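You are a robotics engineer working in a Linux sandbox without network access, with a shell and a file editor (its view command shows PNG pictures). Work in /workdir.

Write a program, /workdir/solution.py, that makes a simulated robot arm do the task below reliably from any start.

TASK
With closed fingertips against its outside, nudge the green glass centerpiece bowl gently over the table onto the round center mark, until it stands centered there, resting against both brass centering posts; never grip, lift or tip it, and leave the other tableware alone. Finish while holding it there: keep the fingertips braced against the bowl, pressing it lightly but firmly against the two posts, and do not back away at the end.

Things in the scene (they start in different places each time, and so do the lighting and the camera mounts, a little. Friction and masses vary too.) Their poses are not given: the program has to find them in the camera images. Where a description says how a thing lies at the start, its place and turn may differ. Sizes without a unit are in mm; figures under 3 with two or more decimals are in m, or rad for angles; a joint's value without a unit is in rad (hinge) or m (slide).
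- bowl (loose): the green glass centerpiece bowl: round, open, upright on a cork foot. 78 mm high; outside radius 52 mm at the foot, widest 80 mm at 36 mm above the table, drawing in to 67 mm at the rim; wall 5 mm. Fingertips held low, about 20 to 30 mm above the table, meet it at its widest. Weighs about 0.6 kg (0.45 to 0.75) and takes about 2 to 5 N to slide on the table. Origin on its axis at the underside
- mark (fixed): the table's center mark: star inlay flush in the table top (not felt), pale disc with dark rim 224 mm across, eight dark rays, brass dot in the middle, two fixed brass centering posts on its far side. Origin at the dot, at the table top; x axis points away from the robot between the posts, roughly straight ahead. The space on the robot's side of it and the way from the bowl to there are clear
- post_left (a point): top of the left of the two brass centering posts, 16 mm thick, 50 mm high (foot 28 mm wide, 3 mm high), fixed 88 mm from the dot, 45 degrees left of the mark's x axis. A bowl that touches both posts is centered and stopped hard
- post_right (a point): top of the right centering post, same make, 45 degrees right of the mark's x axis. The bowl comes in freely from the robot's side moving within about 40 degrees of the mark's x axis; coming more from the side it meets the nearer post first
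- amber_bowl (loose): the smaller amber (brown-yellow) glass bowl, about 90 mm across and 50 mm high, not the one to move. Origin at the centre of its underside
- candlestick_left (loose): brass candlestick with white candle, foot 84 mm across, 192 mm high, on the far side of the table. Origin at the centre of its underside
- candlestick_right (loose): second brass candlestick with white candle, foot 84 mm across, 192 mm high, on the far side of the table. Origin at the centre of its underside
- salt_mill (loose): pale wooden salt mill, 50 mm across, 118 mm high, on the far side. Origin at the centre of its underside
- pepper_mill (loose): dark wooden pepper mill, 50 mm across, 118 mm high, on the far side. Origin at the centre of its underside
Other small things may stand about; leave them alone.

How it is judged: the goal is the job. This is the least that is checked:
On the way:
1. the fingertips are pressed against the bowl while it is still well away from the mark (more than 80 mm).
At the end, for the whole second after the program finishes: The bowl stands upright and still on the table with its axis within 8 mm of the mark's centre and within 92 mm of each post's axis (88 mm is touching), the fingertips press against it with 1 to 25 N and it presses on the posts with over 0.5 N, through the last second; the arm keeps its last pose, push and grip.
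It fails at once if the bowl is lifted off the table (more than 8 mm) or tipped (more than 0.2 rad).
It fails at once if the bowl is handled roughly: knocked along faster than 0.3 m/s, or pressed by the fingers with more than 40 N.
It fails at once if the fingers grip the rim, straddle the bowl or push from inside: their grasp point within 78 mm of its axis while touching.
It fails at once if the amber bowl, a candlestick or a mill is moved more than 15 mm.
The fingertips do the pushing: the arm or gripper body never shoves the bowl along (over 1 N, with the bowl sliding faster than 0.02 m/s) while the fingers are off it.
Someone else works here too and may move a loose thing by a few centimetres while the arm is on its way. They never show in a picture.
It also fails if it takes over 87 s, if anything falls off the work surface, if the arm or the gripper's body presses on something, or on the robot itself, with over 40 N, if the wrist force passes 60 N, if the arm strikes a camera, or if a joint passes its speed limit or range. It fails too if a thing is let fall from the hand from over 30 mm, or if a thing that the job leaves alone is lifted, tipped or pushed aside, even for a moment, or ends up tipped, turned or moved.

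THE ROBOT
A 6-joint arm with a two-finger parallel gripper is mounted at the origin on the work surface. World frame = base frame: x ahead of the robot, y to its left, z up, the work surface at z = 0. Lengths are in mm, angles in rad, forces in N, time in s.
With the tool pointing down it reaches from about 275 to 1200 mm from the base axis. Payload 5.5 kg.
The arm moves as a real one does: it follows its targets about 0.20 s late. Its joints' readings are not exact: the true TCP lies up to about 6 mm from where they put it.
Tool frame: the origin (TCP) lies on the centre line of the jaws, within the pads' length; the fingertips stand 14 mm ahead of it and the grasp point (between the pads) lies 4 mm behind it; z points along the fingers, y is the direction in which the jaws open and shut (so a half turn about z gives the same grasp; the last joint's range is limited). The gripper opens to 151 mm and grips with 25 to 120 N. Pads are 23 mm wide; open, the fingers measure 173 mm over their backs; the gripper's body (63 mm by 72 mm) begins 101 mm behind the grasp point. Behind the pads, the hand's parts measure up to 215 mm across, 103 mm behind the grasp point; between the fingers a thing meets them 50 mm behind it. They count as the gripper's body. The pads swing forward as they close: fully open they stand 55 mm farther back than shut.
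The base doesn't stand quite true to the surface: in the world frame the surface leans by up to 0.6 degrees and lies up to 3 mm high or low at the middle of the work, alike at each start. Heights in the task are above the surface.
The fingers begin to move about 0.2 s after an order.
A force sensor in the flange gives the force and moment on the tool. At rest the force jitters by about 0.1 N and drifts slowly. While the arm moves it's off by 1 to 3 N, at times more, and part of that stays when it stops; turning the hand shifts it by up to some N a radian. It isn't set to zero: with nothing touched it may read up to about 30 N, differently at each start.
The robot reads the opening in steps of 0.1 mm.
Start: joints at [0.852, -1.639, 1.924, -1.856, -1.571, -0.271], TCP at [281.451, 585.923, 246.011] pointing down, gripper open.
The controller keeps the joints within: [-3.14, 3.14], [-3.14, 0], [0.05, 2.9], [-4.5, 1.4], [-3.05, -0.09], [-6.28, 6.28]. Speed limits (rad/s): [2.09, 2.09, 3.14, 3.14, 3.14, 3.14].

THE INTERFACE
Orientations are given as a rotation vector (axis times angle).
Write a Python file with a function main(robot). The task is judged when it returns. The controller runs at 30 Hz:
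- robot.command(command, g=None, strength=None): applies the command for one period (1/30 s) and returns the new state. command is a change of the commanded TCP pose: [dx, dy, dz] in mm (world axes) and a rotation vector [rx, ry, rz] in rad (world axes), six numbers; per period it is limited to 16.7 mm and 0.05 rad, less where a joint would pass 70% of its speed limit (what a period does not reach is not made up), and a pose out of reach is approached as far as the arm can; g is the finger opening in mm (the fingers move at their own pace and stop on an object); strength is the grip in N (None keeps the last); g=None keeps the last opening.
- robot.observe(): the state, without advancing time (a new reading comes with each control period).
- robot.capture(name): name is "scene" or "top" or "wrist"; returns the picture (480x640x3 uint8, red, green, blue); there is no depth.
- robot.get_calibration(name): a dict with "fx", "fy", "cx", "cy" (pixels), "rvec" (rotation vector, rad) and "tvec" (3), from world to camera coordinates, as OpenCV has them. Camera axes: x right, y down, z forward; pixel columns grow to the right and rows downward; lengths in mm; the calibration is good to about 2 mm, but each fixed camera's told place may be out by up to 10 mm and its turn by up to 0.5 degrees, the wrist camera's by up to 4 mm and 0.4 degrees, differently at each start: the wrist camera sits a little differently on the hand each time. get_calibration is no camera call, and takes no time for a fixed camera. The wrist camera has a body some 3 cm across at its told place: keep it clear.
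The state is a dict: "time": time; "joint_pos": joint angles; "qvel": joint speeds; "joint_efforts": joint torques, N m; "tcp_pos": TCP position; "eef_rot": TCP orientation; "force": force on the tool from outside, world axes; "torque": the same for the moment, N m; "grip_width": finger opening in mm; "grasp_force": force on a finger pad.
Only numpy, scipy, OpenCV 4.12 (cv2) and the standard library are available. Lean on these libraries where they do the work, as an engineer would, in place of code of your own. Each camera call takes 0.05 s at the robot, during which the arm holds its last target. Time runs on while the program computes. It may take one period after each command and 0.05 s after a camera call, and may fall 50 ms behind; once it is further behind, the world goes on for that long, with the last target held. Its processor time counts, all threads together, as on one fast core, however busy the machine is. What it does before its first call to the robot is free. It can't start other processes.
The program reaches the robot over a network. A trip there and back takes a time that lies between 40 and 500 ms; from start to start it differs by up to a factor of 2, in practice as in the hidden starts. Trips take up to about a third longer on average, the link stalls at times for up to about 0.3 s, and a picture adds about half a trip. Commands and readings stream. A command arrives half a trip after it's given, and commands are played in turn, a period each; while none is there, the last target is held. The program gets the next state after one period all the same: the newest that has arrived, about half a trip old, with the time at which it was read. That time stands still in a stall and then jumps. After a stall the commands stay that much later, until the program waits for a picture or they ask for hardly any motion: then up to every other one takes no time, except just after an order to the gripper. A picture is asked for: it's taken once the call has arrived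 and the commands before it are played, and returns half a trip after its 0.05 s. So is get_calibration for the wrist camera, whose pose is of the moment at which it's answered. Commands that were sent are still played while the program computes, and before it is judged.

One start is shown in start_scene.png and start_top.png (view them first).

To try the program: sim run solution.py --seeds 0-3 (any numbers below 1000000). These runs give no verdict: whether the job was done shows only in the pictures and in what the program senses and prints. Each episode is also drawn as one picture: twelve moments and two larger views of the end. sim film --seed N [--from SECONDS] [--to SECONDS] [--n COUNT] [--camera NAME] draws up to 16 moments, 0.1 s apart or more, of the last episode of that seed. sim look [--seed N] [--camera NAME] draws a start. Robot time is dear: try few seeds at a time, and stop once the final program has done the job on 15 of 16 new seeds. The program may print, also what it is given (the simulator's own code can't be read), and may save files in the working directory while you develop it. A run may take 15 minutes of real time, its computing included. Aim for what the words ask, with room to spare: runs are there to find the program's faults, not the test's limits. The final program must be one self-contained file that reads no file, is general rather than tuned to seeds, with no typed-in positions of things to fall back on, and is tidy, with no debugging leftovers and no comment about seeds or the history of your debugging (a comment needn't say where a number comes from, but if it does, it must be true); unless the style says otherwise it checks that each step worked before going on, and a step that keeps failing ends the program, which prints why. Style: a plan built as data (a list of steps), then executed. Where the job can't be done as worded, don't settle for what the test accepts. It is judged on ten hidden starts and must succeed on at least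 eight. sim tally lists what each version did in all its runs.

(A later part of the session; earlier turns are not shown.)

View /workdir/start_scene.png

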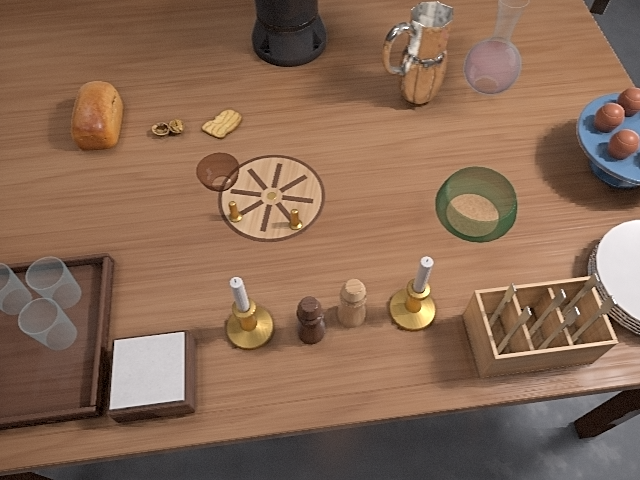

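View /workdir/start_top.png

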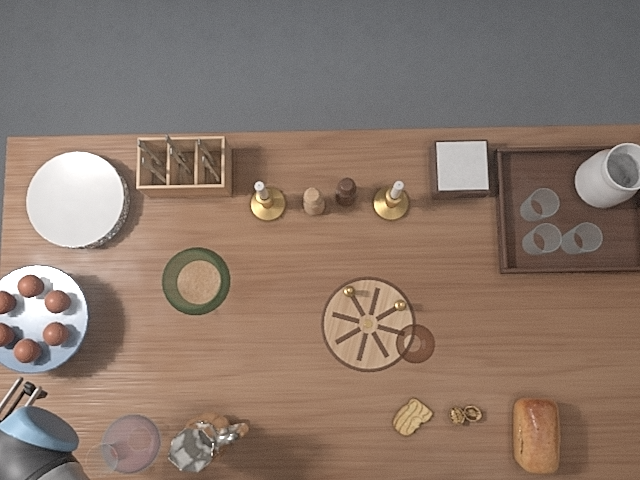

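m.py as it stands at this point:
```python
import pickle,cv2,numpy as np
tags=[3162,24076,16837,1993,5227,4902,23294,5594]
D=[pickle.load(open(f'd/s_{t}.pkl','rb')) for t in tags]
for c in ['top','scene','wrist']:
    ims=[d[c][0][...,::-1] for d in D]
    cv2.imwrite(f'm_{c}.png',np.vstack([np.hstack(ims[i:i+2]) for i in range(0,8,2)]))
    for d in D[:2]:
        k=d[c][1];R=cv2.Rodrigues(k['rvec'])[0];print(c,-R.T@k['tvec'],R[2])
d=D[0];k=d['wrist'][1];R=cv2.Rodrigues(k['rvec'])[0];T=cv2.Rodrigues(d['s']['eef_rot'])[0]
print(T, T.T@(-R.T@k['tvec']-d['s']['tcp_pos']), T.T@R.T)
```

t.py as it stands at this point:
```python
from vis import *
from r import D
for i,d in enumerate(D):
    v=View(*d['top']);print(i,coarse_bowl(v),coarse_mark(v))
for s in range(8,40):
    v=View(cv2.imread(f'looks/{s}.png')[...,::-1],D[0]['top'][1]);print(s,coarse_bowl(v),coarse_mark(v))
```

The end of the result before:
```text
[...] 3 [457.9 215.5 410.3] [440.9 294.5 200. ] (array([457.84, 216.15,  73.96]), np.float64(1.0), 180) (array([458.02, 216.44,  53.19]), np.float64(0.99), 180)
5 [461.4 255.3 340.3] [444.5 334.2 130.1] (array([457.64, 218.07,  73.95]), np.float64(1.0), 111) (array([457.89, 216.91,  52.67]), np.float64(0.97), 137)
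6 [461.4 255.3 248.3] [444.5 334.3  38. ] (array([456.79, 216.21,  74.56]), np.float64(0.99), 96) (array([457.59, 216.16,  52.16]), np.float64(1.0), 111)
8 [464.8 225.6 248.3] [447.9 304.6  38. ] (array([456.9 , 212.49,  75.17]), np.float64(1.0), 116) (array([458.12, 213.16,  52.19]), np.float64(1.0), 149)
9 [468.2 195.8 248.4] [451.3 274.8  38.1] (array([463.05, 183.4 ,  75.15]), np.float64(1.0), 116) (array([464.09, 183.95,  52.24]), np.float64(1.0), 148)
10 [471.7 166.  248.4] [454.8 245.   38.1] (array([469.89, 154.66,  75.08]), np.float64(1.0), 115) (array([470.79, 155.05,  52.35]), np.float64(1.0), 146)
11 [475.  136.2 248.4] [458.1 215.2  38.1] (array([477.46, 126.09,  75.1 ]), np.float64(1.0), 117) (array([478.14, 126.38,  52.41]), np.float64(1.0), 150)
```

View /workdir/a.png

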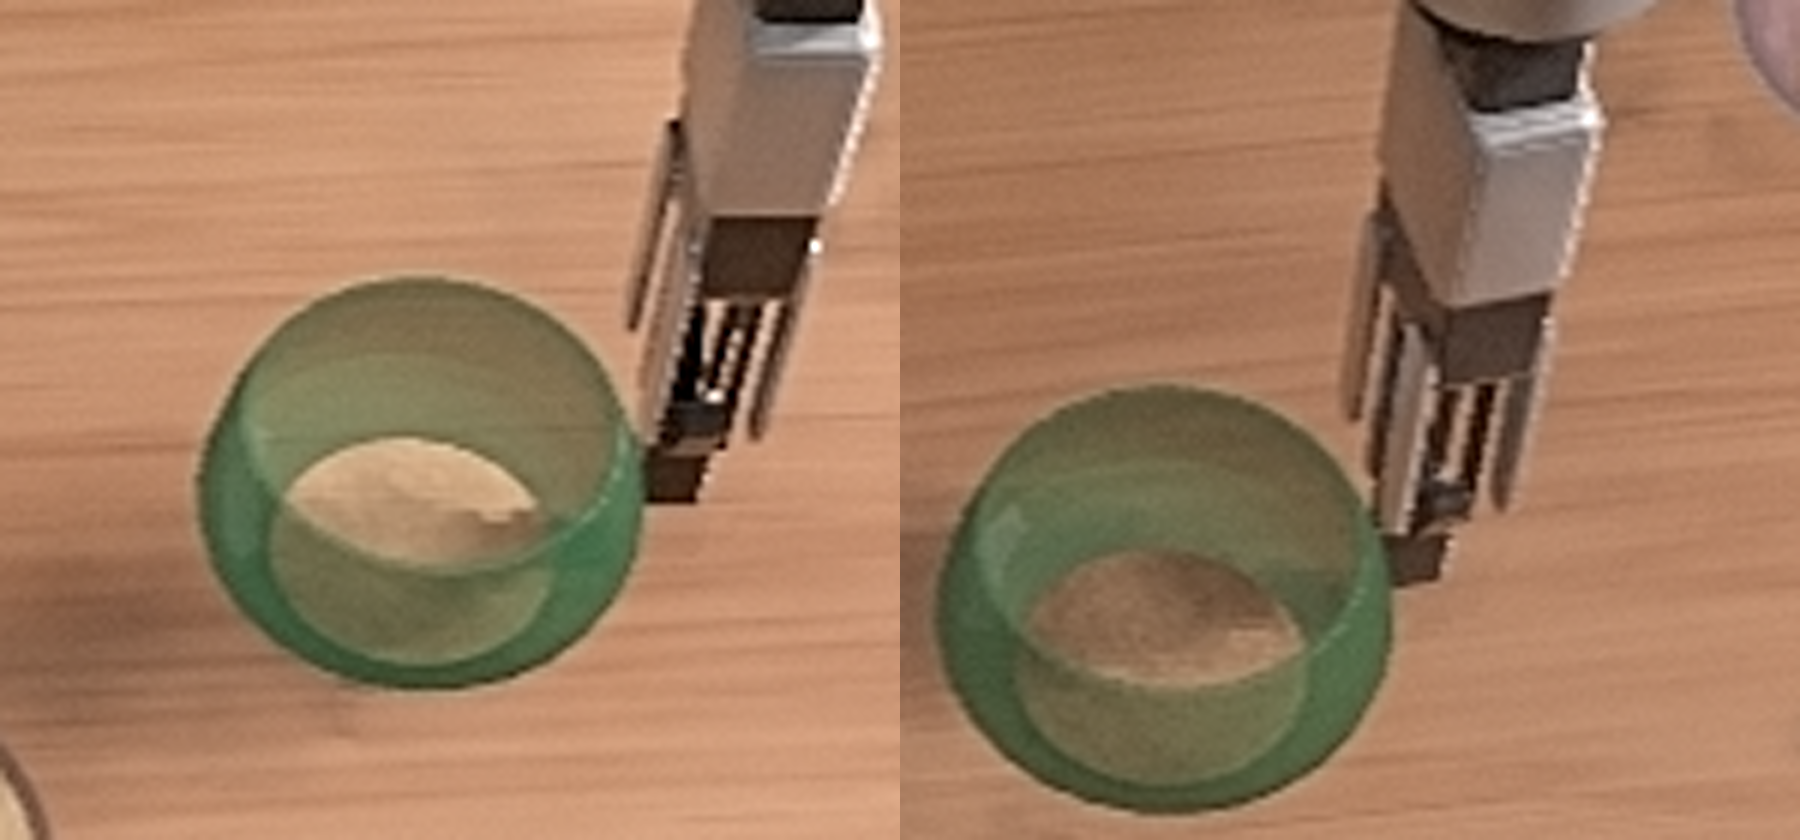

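```bash
cd /workdir; cat > solution.py <<'E'
"""Nudge the green bowl onto the table's center mark and hold it against the posts.

The top camera gives the layout and the wrist camera the exact places. The bowl
is pushed along straight legs in short nudges, each aimed from a fresh picture,
and is then seated against both posts under force control.
Lengths are in mm, angles in rad, forces in N, times in s.
"""
from dataclasses import dataclass

import cv2
import numpy as np
from scipy.ndimage import gaussian_filter1d, map_coordinates
from scipy.optimize import least_squares
from scipy.spatial.transform import Rotation

# Shapes
BOWL_R = 80.0
CORK_R, CORK_Z = 52.5, 5.0
AMBER_R, AMBER_Z = 45.0, 50.0
BOWL_R_AT_AMBER_RIM = 76.5
MARK_INNER_R, MARK_R = 105.0, 112.0
POST_OFFSET, POST_R = 88.0, 8.0
FINGER_R = 16.0                 # closed fingertips, center to corner
CONTACT = BOWL_R + 11.5         # TCP to bowl axis when touching
CAMERA_AHEAD = 80.0             # wrist camera ahead of the TCP, along tool x

# Motion; the tool points down and its x axis is the pushing direction
RATE = 30.0
TRAVEL_Z, HOVER_Z, PUSH_Z = 240.0, 125.0, 39.0      # TCP heights
MIN_REACH = 285.0
GAP = 10.0                      # left to the bowl when landing or circling it
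STOP_SHORT = 5.0                # the last bit of the way is force controlled
BUMP_FORCE = 12.0
HOLD_FORCE = 11.0
TRIES = 3
TIME_LIMIT = 84.0

# Map of the table, indexed [x, y]
RES = 2.5
GRID = np.stack(np.meshgrid(np.arange(100.0, 950.0, RES), np.arange(-620.0, 620.0, RES),
                            indexing="ij"), -1)


class StepFailed(Exception):
    """A step's check did not pass; the step may be tried again."""


class Abort(Exception):
    """Going on would be unsafe or pointless."""


def unit(angle):
    return np.stack([np.cos(angle), np.sin(angle)], -1)


def bearing(v):
    return np.arctan2(v[..., 1], v[..., 0])


def length(v):
    return np.linalg.norm(v, axis=-1)


def wrap(angle):
    return (angle + np.pi) % (2 * np.pi) - np.pi


# ---------------------------------------------------------------- perception

@dataclass
class Mark:
    center: np.ndarray
    yaw: float

    @property
    def posts(self):
        return self.center + POST_OFFSET * unit(self.yaw + np.array([1, -1]) * np.pi / 4)


class View:
    """A picture that can be sampled at world points."""

    def __init__(self, image, cal):
        self.rgb = image.astype(np.float32) + 4
        k = np.array([[cal["fx"], 0, cal["cx"]], [0, cal["fy"], cal["cy"]], [0, 0, 1]])
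        self.projection = k @ np.c_[Rotation.from_rotvec(cal["rvec"]).as_matrix(), cal["tvec"]]

    def sample(self, xy, z):
        """Colors at a 2-d array of points at height z; NaN outside the picture."""
        p = self.projection
        pixels = cv2.perspectiveTransform(xy.astype(np.float32), np.c_[p[:, :2], p[:, 2] * z + p[:, 3]])
        return cv2.remap(self.rgb, pixels, None, cv2.INTER_LINEAR,
                         borderMode=cv2.BORDER_CONSTANT, borderValue=(np.nan,) * 3)

    def polar(self, center, angles, radii, z):
        return self.sample(center + unit(angles)[:, None] * radii[None, :, None], z)


def greenness(rgb):
    return np.log(rgb[..., 1] / rgb[..., 0])


def yellowness(rgb):
    return np.log(rgb[..., 1] / rgb[..., 2])


def lightness(rgb):
    return np.log(rgb.sum(-1))


def ring_mean(image, inner, outer):
    """Mean of a map over a ring around each cell."""
    n = int(outer / RES) + 1
    radius = RES * np.hypot(*np.mgrid[-n:n + 1, -n:n + 1])
    ring = ((radius >= inner) & (radius < outer)).astype(np.float32)
    return cv2.filter2D(image.astype(np.float32), -1, ring / ring.sum())


def best_cell(score):
    return GRID[np.unravel_index(np.argmax(score), score.shape)].copy()


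def fit_circle(view, guess, radius, z, feature, sign, span, min_share):
    """Center of the circle near guess across which sign * feature rises outward.

    Returns None unless min_share of the whole circle is seen on the fit.
    """
    angles = np.linspace(0, 2 * np.pi, 120, endpoint=False)
    center = guess
    for reach in (span, 4.0):
        radii = np.arange(radius - reach, radius + reach, 0.25)
        slope = sign * gaussian_filter1d(feature(view.polar(center, angles, radii, z)), 3, order=1)
        seen = np.isfinite(slope).all(1)
        seen[seen] = slope[seen].max(1) > 0.002
        if seen.mean() < min_share:
            return None
        edge = center + unit(angles[seen]) * radii[slope[seen].argmax(1), None]
        fit = least_squares(lambda p: length(edge - p[:2]) - p[2], [*center, radius],
                            bounds=([-np.inf, -np.inf, radius - 2.5], [np.inf, np.inf, radius + 2.5]),
                            loss="cauchy", f_scale=1.0)
        center = fit.x[:2]
    return center if np.sum(np.abs(fit.fun) < 1.2) >= min_share * len(angles) else None


def fit_bowl(view, guess):
    """The bowl's axis, from the edge of its cork foot inside the green glass."""
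    return fit_circle(view, guess, CORK_R, CORK_Z, greenness, 1, 14.0, 0.45)


def find_bowl(view):
    rgb = view.sample(GRID, 40.0)
    glass = (greenness(rgb) > -0.1) & (yellowness(rgb) > 0.12)
    guess = best_cell(ring_mean(glass, 62, BOWL_R) - ring_mean(glass, BOWL_R + 4, BOWL_R + 14))
    bowl = fit_bowl(view, guess)
    if bowl is None:
        raise StepFailed("the green bowl is not in the picture")
    return bowl


def fit_mark_center(view, guess, span):
    return fit_circle(view, guess, MARK_INNER_R, 0.0, lightness, -1, span, 0.25)


def find_mark(view):
    """The dark rim gives the center, the rays the turn, the brass the ray between the posts."""
    light = np.nan_to_num(lightness(view.sample(GRID, 0.0)))
    dark = np.clip(cv2.morphologyEx(light, cv2.MORPH_BLACKHAT, np.ones((7, 7))), 0, 0.3)
    score = 2 * ring_mean(dark, MARK_INNER_R, MARK_R) - ring_mean(dark, 94, 102) - ring_mean(dark, 115, 123)
    center = fit_mark_center(view, best_cell(score), 7.0)
    if center is None:
        raise StepFailed("the mark is not in the picture")
    angles = np.linspace(0, 2 * np.pi, 360, endpoint=False)
    ring = lightness(view.polar(center, angles, np.arange(32.0, 70.0), 0.0))
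    rays = np.nansum(np.clip(np.nanmedian(ring) - ring, 0, 0.5), axis=1)
    ray = np.angle(np.sum(rays * np.exp(8j * angles))) / 8

    def brass(mark):
        return min(np.nan_to_num(yellowness(view.polar(post, angles[::20], np.arange(2.0, 12.0), 10.0))).mean()
                   for post in mark.posts)

    return max((Mark(center, ray + k * np.pi / 4) for k in (-1, 0, 1)), key=brass)


def fit_amber(view, guess):
    return fit_circle(view, guess, AMBER_R - 1, AMBER_Z, greenness, 1, 9.0, 0.6)


def find_amber(view):
    """The amber bowl: a disc of its size that is redder than what lies around it."""
    red = -np.nan_to_num(greenness(view.sample(GRID, AMBER_Z)))
    red = np.clip(red - np.median(red), -0.02, 0.2)
    score = ring_mean(red, AMBER_R - 14, AMBER_R - 2) - ring_mean(red, AMBER_R + 1, AMBER_R + 10)
    for _ in range(6):
        guess = best_cell(score)
        amber = fit_amber(view, guess)
        if amber is not None:
            return amber
        score[length(GRID - guess) < AMBER_R] = -np.inf
    raise StepFailed("the amber bowl is not in the picture")


def clutter_distance(view, known):
    """Map of the distance to anything that is neither bare table nor in a known (center, radius)."""
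    rgb = cv2.GaussianBlur(np.nan_to_num(view.sample(GRID, 0.0), nan=1.0), (0, 0), 1.0)

    def deviation(feature):
        coarse = np.clip(feature[::4, ::4] * 100 + 128, 0, 255).astype(np.uint8)
        table = cv2.resize(cv2.medianBlur(coarse, 31).astype(np.float32), feature.shape[::-1])
        return feature - (table - 127.5) / 100

    light = lightness(rgb)
    light = deviation(light - np.median(light))
    thing = (np.abs(deviation(greenness(rgb))) > 0.075) | (np.abs(deviation(yellowness(rgb))) > 0.09)
    thing |= (light > 0.3) | (light < -0.65)
    for center, radius in known:
        thing &= length(GRID - center) > radius
    thing = cv2.morphologyEx(thing.astype(np.uint8), cv2.MORPH_OPEN, np.ones((4, 4), np.uint8))
    return RES * cv2.distanceTransform(1 - thing, cv2.DIST_L2, cv2.DIST_MASK_PRECISE)


@dataclass
class Scene:
    mark: Mark
    bowl: np.ndarray
    amber: np.ndarray
    clutter: np.ndarray
    shift: np.ndarray           # from the top camera's places to the wrist camera's

    def clutter_distance(self, xy):
        cells = (xy - self.shift - GRID[0, 0]) / RES
        return map_coordinates(self.clutter, np.moveaxis(cells, -1, 0), order=1)

    def post_distance(self, xy):
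        return np.minimum(*(length(xy - post) for post in self.mark.posts)) - POST_R

    def amber_gap(self, bowl):
        return length(bowl - self.amber) - AMBER_R - BOWL_R_AT_AMBER_RIM


def read_layout(view):
    mark, bowl, amber = find_mark(view), find_bowl(view), find_amber(view)
    known = [(mark.center, MARK_R + 6), (bowl, BOWL_R + 24), (amber, AMBER_R + 18)]
    return Scene(mark, bowl, amber, clutter_distance(view, known), np.zeros(2))


# ------------------------------------------------------------------- routing

def plan_route(scene):
    """Waypoints for the bowl, the last being the mark's center.

    Routes of two or three straight legs are scored by length, turns and the
    room they leave for the bowl and for the hand behind it.
    """
    mark, bowl = scene.mark, scene.bowl
    entries = np.array([mark.center - run * unit(mark.yaw + angle)
                        for run in (40, 65, 90, 120) for angle in np.radians([-30, -15, 0, 15, 30])])
    detours = np.array([bowl + run * unit(angle)
                        for run in (35, 70, 110, 160, 220) for angle in np.radians(np.arange(0, 360, 10))])
    direct = [(bowl, (bowl + entry) / 2, entry, mark.center) for entry in entries]
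    routes = np.array(direct + [(bowl, detour, entry, mark.center) for entry in entries for detour in detours])
    legs = np.diff(routes, axis=1)
    headings = bearing(legs)
    turns = wrap(np.diff(headings, axis=1, append=mark.yaw))

    along = np.linspace(0, 1, 14)
    path = routes[:, :-1, None] + legs[:, :, None] * along[:, None]
    behind = path - CONTACT * unit(headings)[:, :, None]
    behind[:, 0, 0] -= GAP * unit(headings[:, 0])
    circling = routes[:, 1:, None] - (CONTACT + GAP) * unit(headings[..., None] + turns[..., None] * along)
    hand = np.concatenate([behind, circling], axis=1)

    # (room, room that is plenty); the bowl is meant to close in on the posts on the last leg
    rooms = [(scene.post_distance(path[:, :2, 1:]) - BOWL_R, 25),
             (scene.amber_gap(path), 35),
             (scene.clutter_distance(path[:, :, 1:]) - BOWL_R + 10, 35),
             (scene.post_distance(hand) - FINGER_R, 20),
             (length(hand - scene.amber) - AMBER_R - FINGER_R, 35),
             (scene.clutter_distance(hand) - FINGER_R, 65),
             (length(hand) - MIN_REACH, 20)]
    cost = length(legs).sum(1) + 40 * np.abs(turns).sum(1) + 40 * np.abs(turns[:, -1])
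    cost[len(direct):] += 40
    for room, plenty in rooms:
        least = room.min(axis=(1, 2))
        cost += 400 * np.clip(1 - least / plenty, 0, None) ** 2
        cost[least < 0] = np.inf
    best = np.argmin(cost)
    if not np.isfinite(cost[best]):
        raise StepFailed("there is no clear route from the bowl to the mark")
    return list(routes[best, 2 if best < len(direct) else 1:])


# -------------------------------------------------------------------- motion

class Arm:
    """Moves the downward pointing, closed hand; a pose is (x, y, z, yaw)."""

    def __init__(self, robot):
        self.robot = robot
        self.state = robot.observe()
        tool_x = Rotation.from_rotvec(self.state["eef_rot"]).apply([1, 0, 0])
        self.pose = np.array([*self.state["tcp_pos"], bearing(tool_x)])

    @property
    def xy(self):
        return self.pose[:2].copy()

    @property
    def yaw(self):
        return self.pose[3]

    def nearest_yaw(self, heading):
        return self.yaw + wrap(heading - self.yaw)

    def step(self, pose):
        change = pose - self.pose
        self.state = self.robot.command([*change[:3], 0.0, 0.0, change[3]], g=0.0, strength=40.0)
        self.pose = np.array(pose, float)
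        if self.state["time"] > TIME_LIMIT:
            raise Abort("out of time")

    def mean_force(self, seconds):
        forces = []
        for _ in range(round(seconds * RATE)):
            self.step(self.pose)
            forces.append(self.state["force"])
        return np.mean(forces, axis=0)

    def follow(self, curve, seconds):
        """Runs along curve(0..1) with soft ends; backs out if the hand bumps into something."""
        count = max(int(np.ceil(seconds * RATE)), 4)
        speed = np.minimum(np.minimum(np.arange(1, count + 1), np.arange(count, 0, -1)), 0.3 * count)
        rest = np.array(self.state["force"])
        trail = [self.pose]
        for s in np.cumsum(speed) / speed.sum():
            self.step(curve(s))
            trail.append(self.pose)
            if length(self.state["force"] - rest) > BUMP_FORCE:
                for pose in trail[:-25:-3]:
                    self.step(pose)
                self.settle()
                raise StepFailed("the hand met unexpected resistance")

    def move(self, xy, z, yaw, speed, turn_speed=0.9):
        start = self.pose
        change = np.array([*xy, z, yaw]) - start
        self.follow(lambda s: start + s * change,
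                    0.15 + 1.4 * max(length(change[:3]) / speed, abs(change[3]) / turn_speed))

    def circle(self, center, radius, yaw):
        """Goes around center, facing it."""
        start, turn = self.yaw, yaw - self.yaw
        self.follow(lambda s: np.array([*(center - radius * unit(start + s * turn)), PUSH_Z, start + s * turn]),
                    0.15 + 1.4 * abs(turn) / 0.9)

    def settle(self):
        for _ in range(int(2 * RATE)):
            self.step(self.pose)
            if length(self.state["tcp_pos"] - self.pose[:3]) < 1.2 and np.abs(self.state["qvel"]).max() < 0.03:
                return
        raise Abort("the arm does not reach its target")

    def look(self, camera):
        self.settle()
        view = View(self.robot.capture(camera), self.robot.get_calibration(camera))
        self.state = self.robot.observe()
        return view


# --------------------------------------------------------------------- steps

class Job:
    """The steps of the plan. A step may return further steps, to be run next."""

    def __init__(self, robot):
        self.arm = Arm(robot)
        self.scene = None
        self.contact = CONTACT      # as the wrist camera measures it

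    def survey(self):
        self.scene = read_layout(self.arm.look("top"))

    def close_fingers(self):
        arm = self.arm
        arm.move(arm.xy, TRAVEL_Z + 60, arm.yaw, 120)
        for _ in range(int(2 * RATE)):
            if arm.state["grip_width"] < 1.0:
                return
            arm.step(arm.pose)
        raise StepFailed("the fingers do not close")

    def measure_mark(self):
        """Looks at the mark from close by and checks that the bowl's place on it is free."""
        arm, scene = self.arm, self.scene
        rough = scene.mark
        arm.move(rough.center - 60 * unit(rough.yaw), TRAVEL_Z, rough.yaw, 320)
        view = arm.look("wrist")
        mark = find_mark(view)
        shift = mark.center - rough.center
        if length(shift) > 40 or abs(mark.yaw - rough.yaw) > 0.1:
            raise StepFailed("the cameras disagree about the mark")
        scene.mark = mark
        scene.shift, scene.bowl, scene.amber = scene.shift + shift, scene.bowl + shift, scene.amber + shift
        try:
            scene.amber = find_amber(view)
        except StepFailed:
            pass        # out of this camera's view: the top camera's place stands
        gap = scene.amber_gap(mark.center)
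        if gap < 0:
            raise StepFailed(f"the amber bowl stands {-gap:.1f} mm into the green bowl's place on the mark, "
                             "so the job cannot be done without moving it")

    def choose_route(self):
        """Finds the bowl from above, since it may have been moved, and lays out the pushing."""
        arm, scene = self.arm, self.scene
        heading = bearing(plan_route(scene)[0] - scene.bowl)
        arm.move(arm.xy, TRAVEL_Z, arm.yaw, 150)
        arm.move(scene.bowl - CAMERA_AHEAD * unit(heading), TRAVEL_Z, heading, 280, 1.0)
        scene.bowl = find_bowl(arm.look("wrist"))
        *corners, center = plan_route(scene)
        steps = [("get_behind_bowl", (corners + [center])[0])]
        steps += [("push_to", corner, 0.0) for corner in corners]
        return steps + [("push_to", center, STOP_SHORT)]

    def get_behind_bowl(self, target):
        arm, scene = self.arm, self.scene
        heading = arm.nearest_yaw(bearing(target - scene.bowl))
        spot = scene.bowl - (CONTACT + GAP) * unit(heading)
        arm.move(spot, max(arm.pose[2], HOVER_Z), heading, 150)
        arm.move(spot, HOVER_Z, heading, 150)
        planned, scene.bowl = scene.bowl, find_bowl(arm.look("wrist"))
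        if length(scene.bowl - planned) > 10:
            return REPLAN
        arm.move(scene.bowl - (CONTACT + GAP) * unit(heading), HOVER_Z, heading, 60)
        arm.move(arm.xy, PUSH_Z, heading, 80)
        self.track_bowl(scene.bowl)

    def track_bowl(self, expected):
        view = self.arm.look("wrist")
        bowl = fit_bowl(view, expected)
        self.scene.bowl = find_bowl(view) if bowl is None else bowl
        return view

    def face(self, heading, gap):
        """Lines the fingertips up behind the bowl, circling it at a distance for larger turns."""
        arm, bowl = self.arm, self.scene.bowl
        yaw = arm.nearest_yaw(heading)
        if abs(yaw - arm.yaw) > 0.2:
            arm.move(bowl - (self.contact + GAP) * unit(arm.yaw), PUSH_Z, arm.yaw, 60)
            arm.circle(bowl, self.contact + GAP, yaw)
        arm.move(bowl - (self.contact + gap) * unit(yaw), PUSH_Z, yaw, 50)

    def push_to(self, target, short):
        """Nudges the bowl toward target until it is short of it by the given distance."""
        arm, scene = self.arm, self.scene
        line = unit(bearing(target - scene.bowl))
        while (left := (target - scene.bowl) @ line - short) > 3:
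            before = scene.bowl
            tight = min(scene.post_distance(before) - BOWL_R, scene.amber_gap(before)) < 35
            stroke = left / np.ceil(left / (20 if tight or short else 36))
            aim = target + line * max(0, 25 - left - short)
            heading = bearing(aim - before)
            self.face(heading, 1.0)
            expected = before + stroke * unit(heading)
            arm.move(expected - self.contact * unit(heading), PUSH_Z, arm.yaw, 30 if short else 60)
            self.track_bowl(expected)
            if length(scene.bowl - expected) > 12:
                raise StepFailed("the bowl does not follow the fingertips")
            self.contact = np.clip((scene.bowl - arm.xy) @ unit(heading), CONTACT - 7, CONTACT + 7)

    def seat_bowl(self):
        """Presses along the mark's axis, giving way sideways so the bowl settles between the posts."""
        arm, scene = self.arm, self.scene
        mark = scene.mark
        self.face(mark.yaw, 2.0)
        arm.settle()
        rest = arm.mean_force(0.4)
        axes = unit(mark.yaw + np.array([0, np.pi / 2]))
        start, push, steady = arm.xy, np.zeros(2), 0
        for _ in range(int(12 * RATE)):
            push += 0.4 * (axes @ (rest - arm.state["force"])[:2] - push)
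            error = np.array([HOLD_FORCE, 0]) - push
            velocity = error * ([0.25, 0.25] if push[0] < 5 else [0.08, 0.25])
            arm.step(arm.pose + [*(np.clip(velocity, -3, 3) @ axes / RATE), 0, 0])
            steady = steady + 1 if abs(error[0]) < 2 and abs(error[1]) < 1.5 else 0
            if steady > 0.5 * RATE or length(arm.xy - start) > 25:
                break
        view = self.track_bowl(mark.center)
        force = axes[0] @ (rest - arm.mean_force(0.7))[:2]
        center = fit_mark_center(view, mark.center, 6.0)
        if center is not None:
            mark.center = center
        off = length(scene.bowl - mark.center)
        gaps = length(mark.posts - scene.bowl) - POST_OFFSET
        report = (f"the bowl is {off:.1f} mm off center, {gaps[0]:.1f} and {gaps[1]:.1f} mm "
                  f"from the posts, pressed with {force:.1f} N")
        if off > 4 or gaps.max() > 2 or not 7 < force < 18:
            raise StepFailed(report)
        print("Holding:", report)


PLAN = [("survey",), ("close_fingers",), ("measure_mark",), ("choose_route",), ("seat_bowl",)]
REPLAN = PLAN[3:]


def main(robot):
    pass
E
cat > t.py <<'E'
from solution import *
import pickle,time,sys
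tags=[3162,24076,16837,1993,5227,4902,23294,5594]
D=[pickle.load(open(f'd/s_{t}.pkl','rb')) for t in tags]
V=[(i,View(*d['top'])) for i,d in enumerate(D)]+[(s,View(cv2.imread(f'looks/{s}.png')[...,::-1],D[0]['top'][1])) for s in range(8,40)]+[('st',View(cv2.imread('start_top.png')[...,::-1],D[0]['top'][1]))]
o=[]
for s,v in V:
    im=np.nan_to_num(v.sample(GRID,0)).clip(0,255).astype(np.uint8).copy()
    px=lambda p:tuple(((p-GRID[0,0])/RES)[::-1].round().astype(int).tolist())
    try:
        t=time.process_time();sc=read_layout(v);t1=time.process_time()
        im[sc.clutter==0]=im[sc.clutter==0]*0.5+[0,0,127]
        cv2.circle(im,px(sc.amber),18,(255,0,0));cv2.circle(im,px(sc.bowl),32,(0,255,0))
        for p in sc.mark.posts: cv2.circle(im,px(p),4,(255,0,0),-1)
        r=[sc.bowl]+plan_route(sc)
        for a,b in zip(r,r[1:]):
            u=unit(bearing(b-a));cv2.line(im,px(a),px(b),(0,255,0),2);cv2.line(im,px(a-101*u),px(b-91*u),(255,255,0),1);cv2.circle(im,px(a-101*u),6,(255,255,0))
        print(s,np.degrees(sc.mark.yaw).round(1),sc.amber_gap(sc.mark.center).round(1),len(r),round(t1-t,2),round(time.process_time()-t1,2))
    except StepFailed as e: print(s,e,sc.amber_gap(sc.mark.center).round(1))
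    im=im[::-1,::-1][20:,10:-10].copy();cv2.putText(im,str(s),(5,25),0,0.8,(255,255,255),2);o.append(im[...,::-1])
for j in range(2): cv2.imwrite(f'm{j}.png',np.vstack([np.hstack(o[20*j+i:20*j+i+4]) for i in range(0,20,4)]))
E
python3 t.py
```

View /workdir/m0.png

View /workdir/m1.png

```text
0 -18.7 184.0 3 0.52 0.48
1 23.3 66.8 4 0.28 0.17
2 6.8 172.6 3 0.28 0.1
3 17.8 116.7 3 0.28 0.1
4 there is no clear route from the bowl to the mark -5.2
5 -20.8 75.8 3 0.28 0.12
6 19.2 162.2 3 0.28 0.1
7 -16.8 153.5 3 0.28 0.11
8 -15.8 146.8 3 0.33 0.13
9 0.4 109.8 3 0.34 0.1
10 -8.2 143.0 3 0.27 0.1
11 there is no clear route from the bowl to the mark -0.3
12 there is no clear route from the bowl to the mark -13.1
13 -4.9 27.2 3 0.34 0.12
14 23.9 125.2 4 0.32 0.11
15 -27.2 52.7 3 0.31 0.1
16 2.1 129.5 3 0.31 0.1
17 5.2 144.3 3 0.3 0.12
18 -13.8 7.6 3 0.31 0.1
19 1.9 136.5 3 0.29 0.12
20 11.6 72.8 3 0.29 0.1
21 -32.8 60.4 3 0.28 0.1
22 25.4 55.2 4 0.28 0.1
23 -20.7 41.5 3 0.28 0.1
24 -1.4 176.8 3 0.29 0.11
25 -19.2 177.8 3 0.3 0.11
26 15.0 98.5 4 0.32 0.11
27 there is no clear route from the bowl to the mark -51.6
28 -23.2 32.4 3 0.29 0.1
29 -12.2 80.5 3 0.31 0.11
30 -9.0 200.0 3 0.28 0.1
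31 there is no clear route from the bowl to the mark -1.5
32 11.7 135.0 3 0.27 0.1
33 7.2 77.0 3 0.28 0.1
34 -7.7 74.5 3 0.28 0.11
35 12.3 188.1 3 0.29 0.1
36 -22.5 58.9 3 0.29 0.1
37 -14.5 169.2 3 0.32 0.13
38 25.5 21.3 3 0.35 0.12
39 -20.1 186.3 3 0.33 0.1
st there is no clear route from the bowl to the mark -11.0
```

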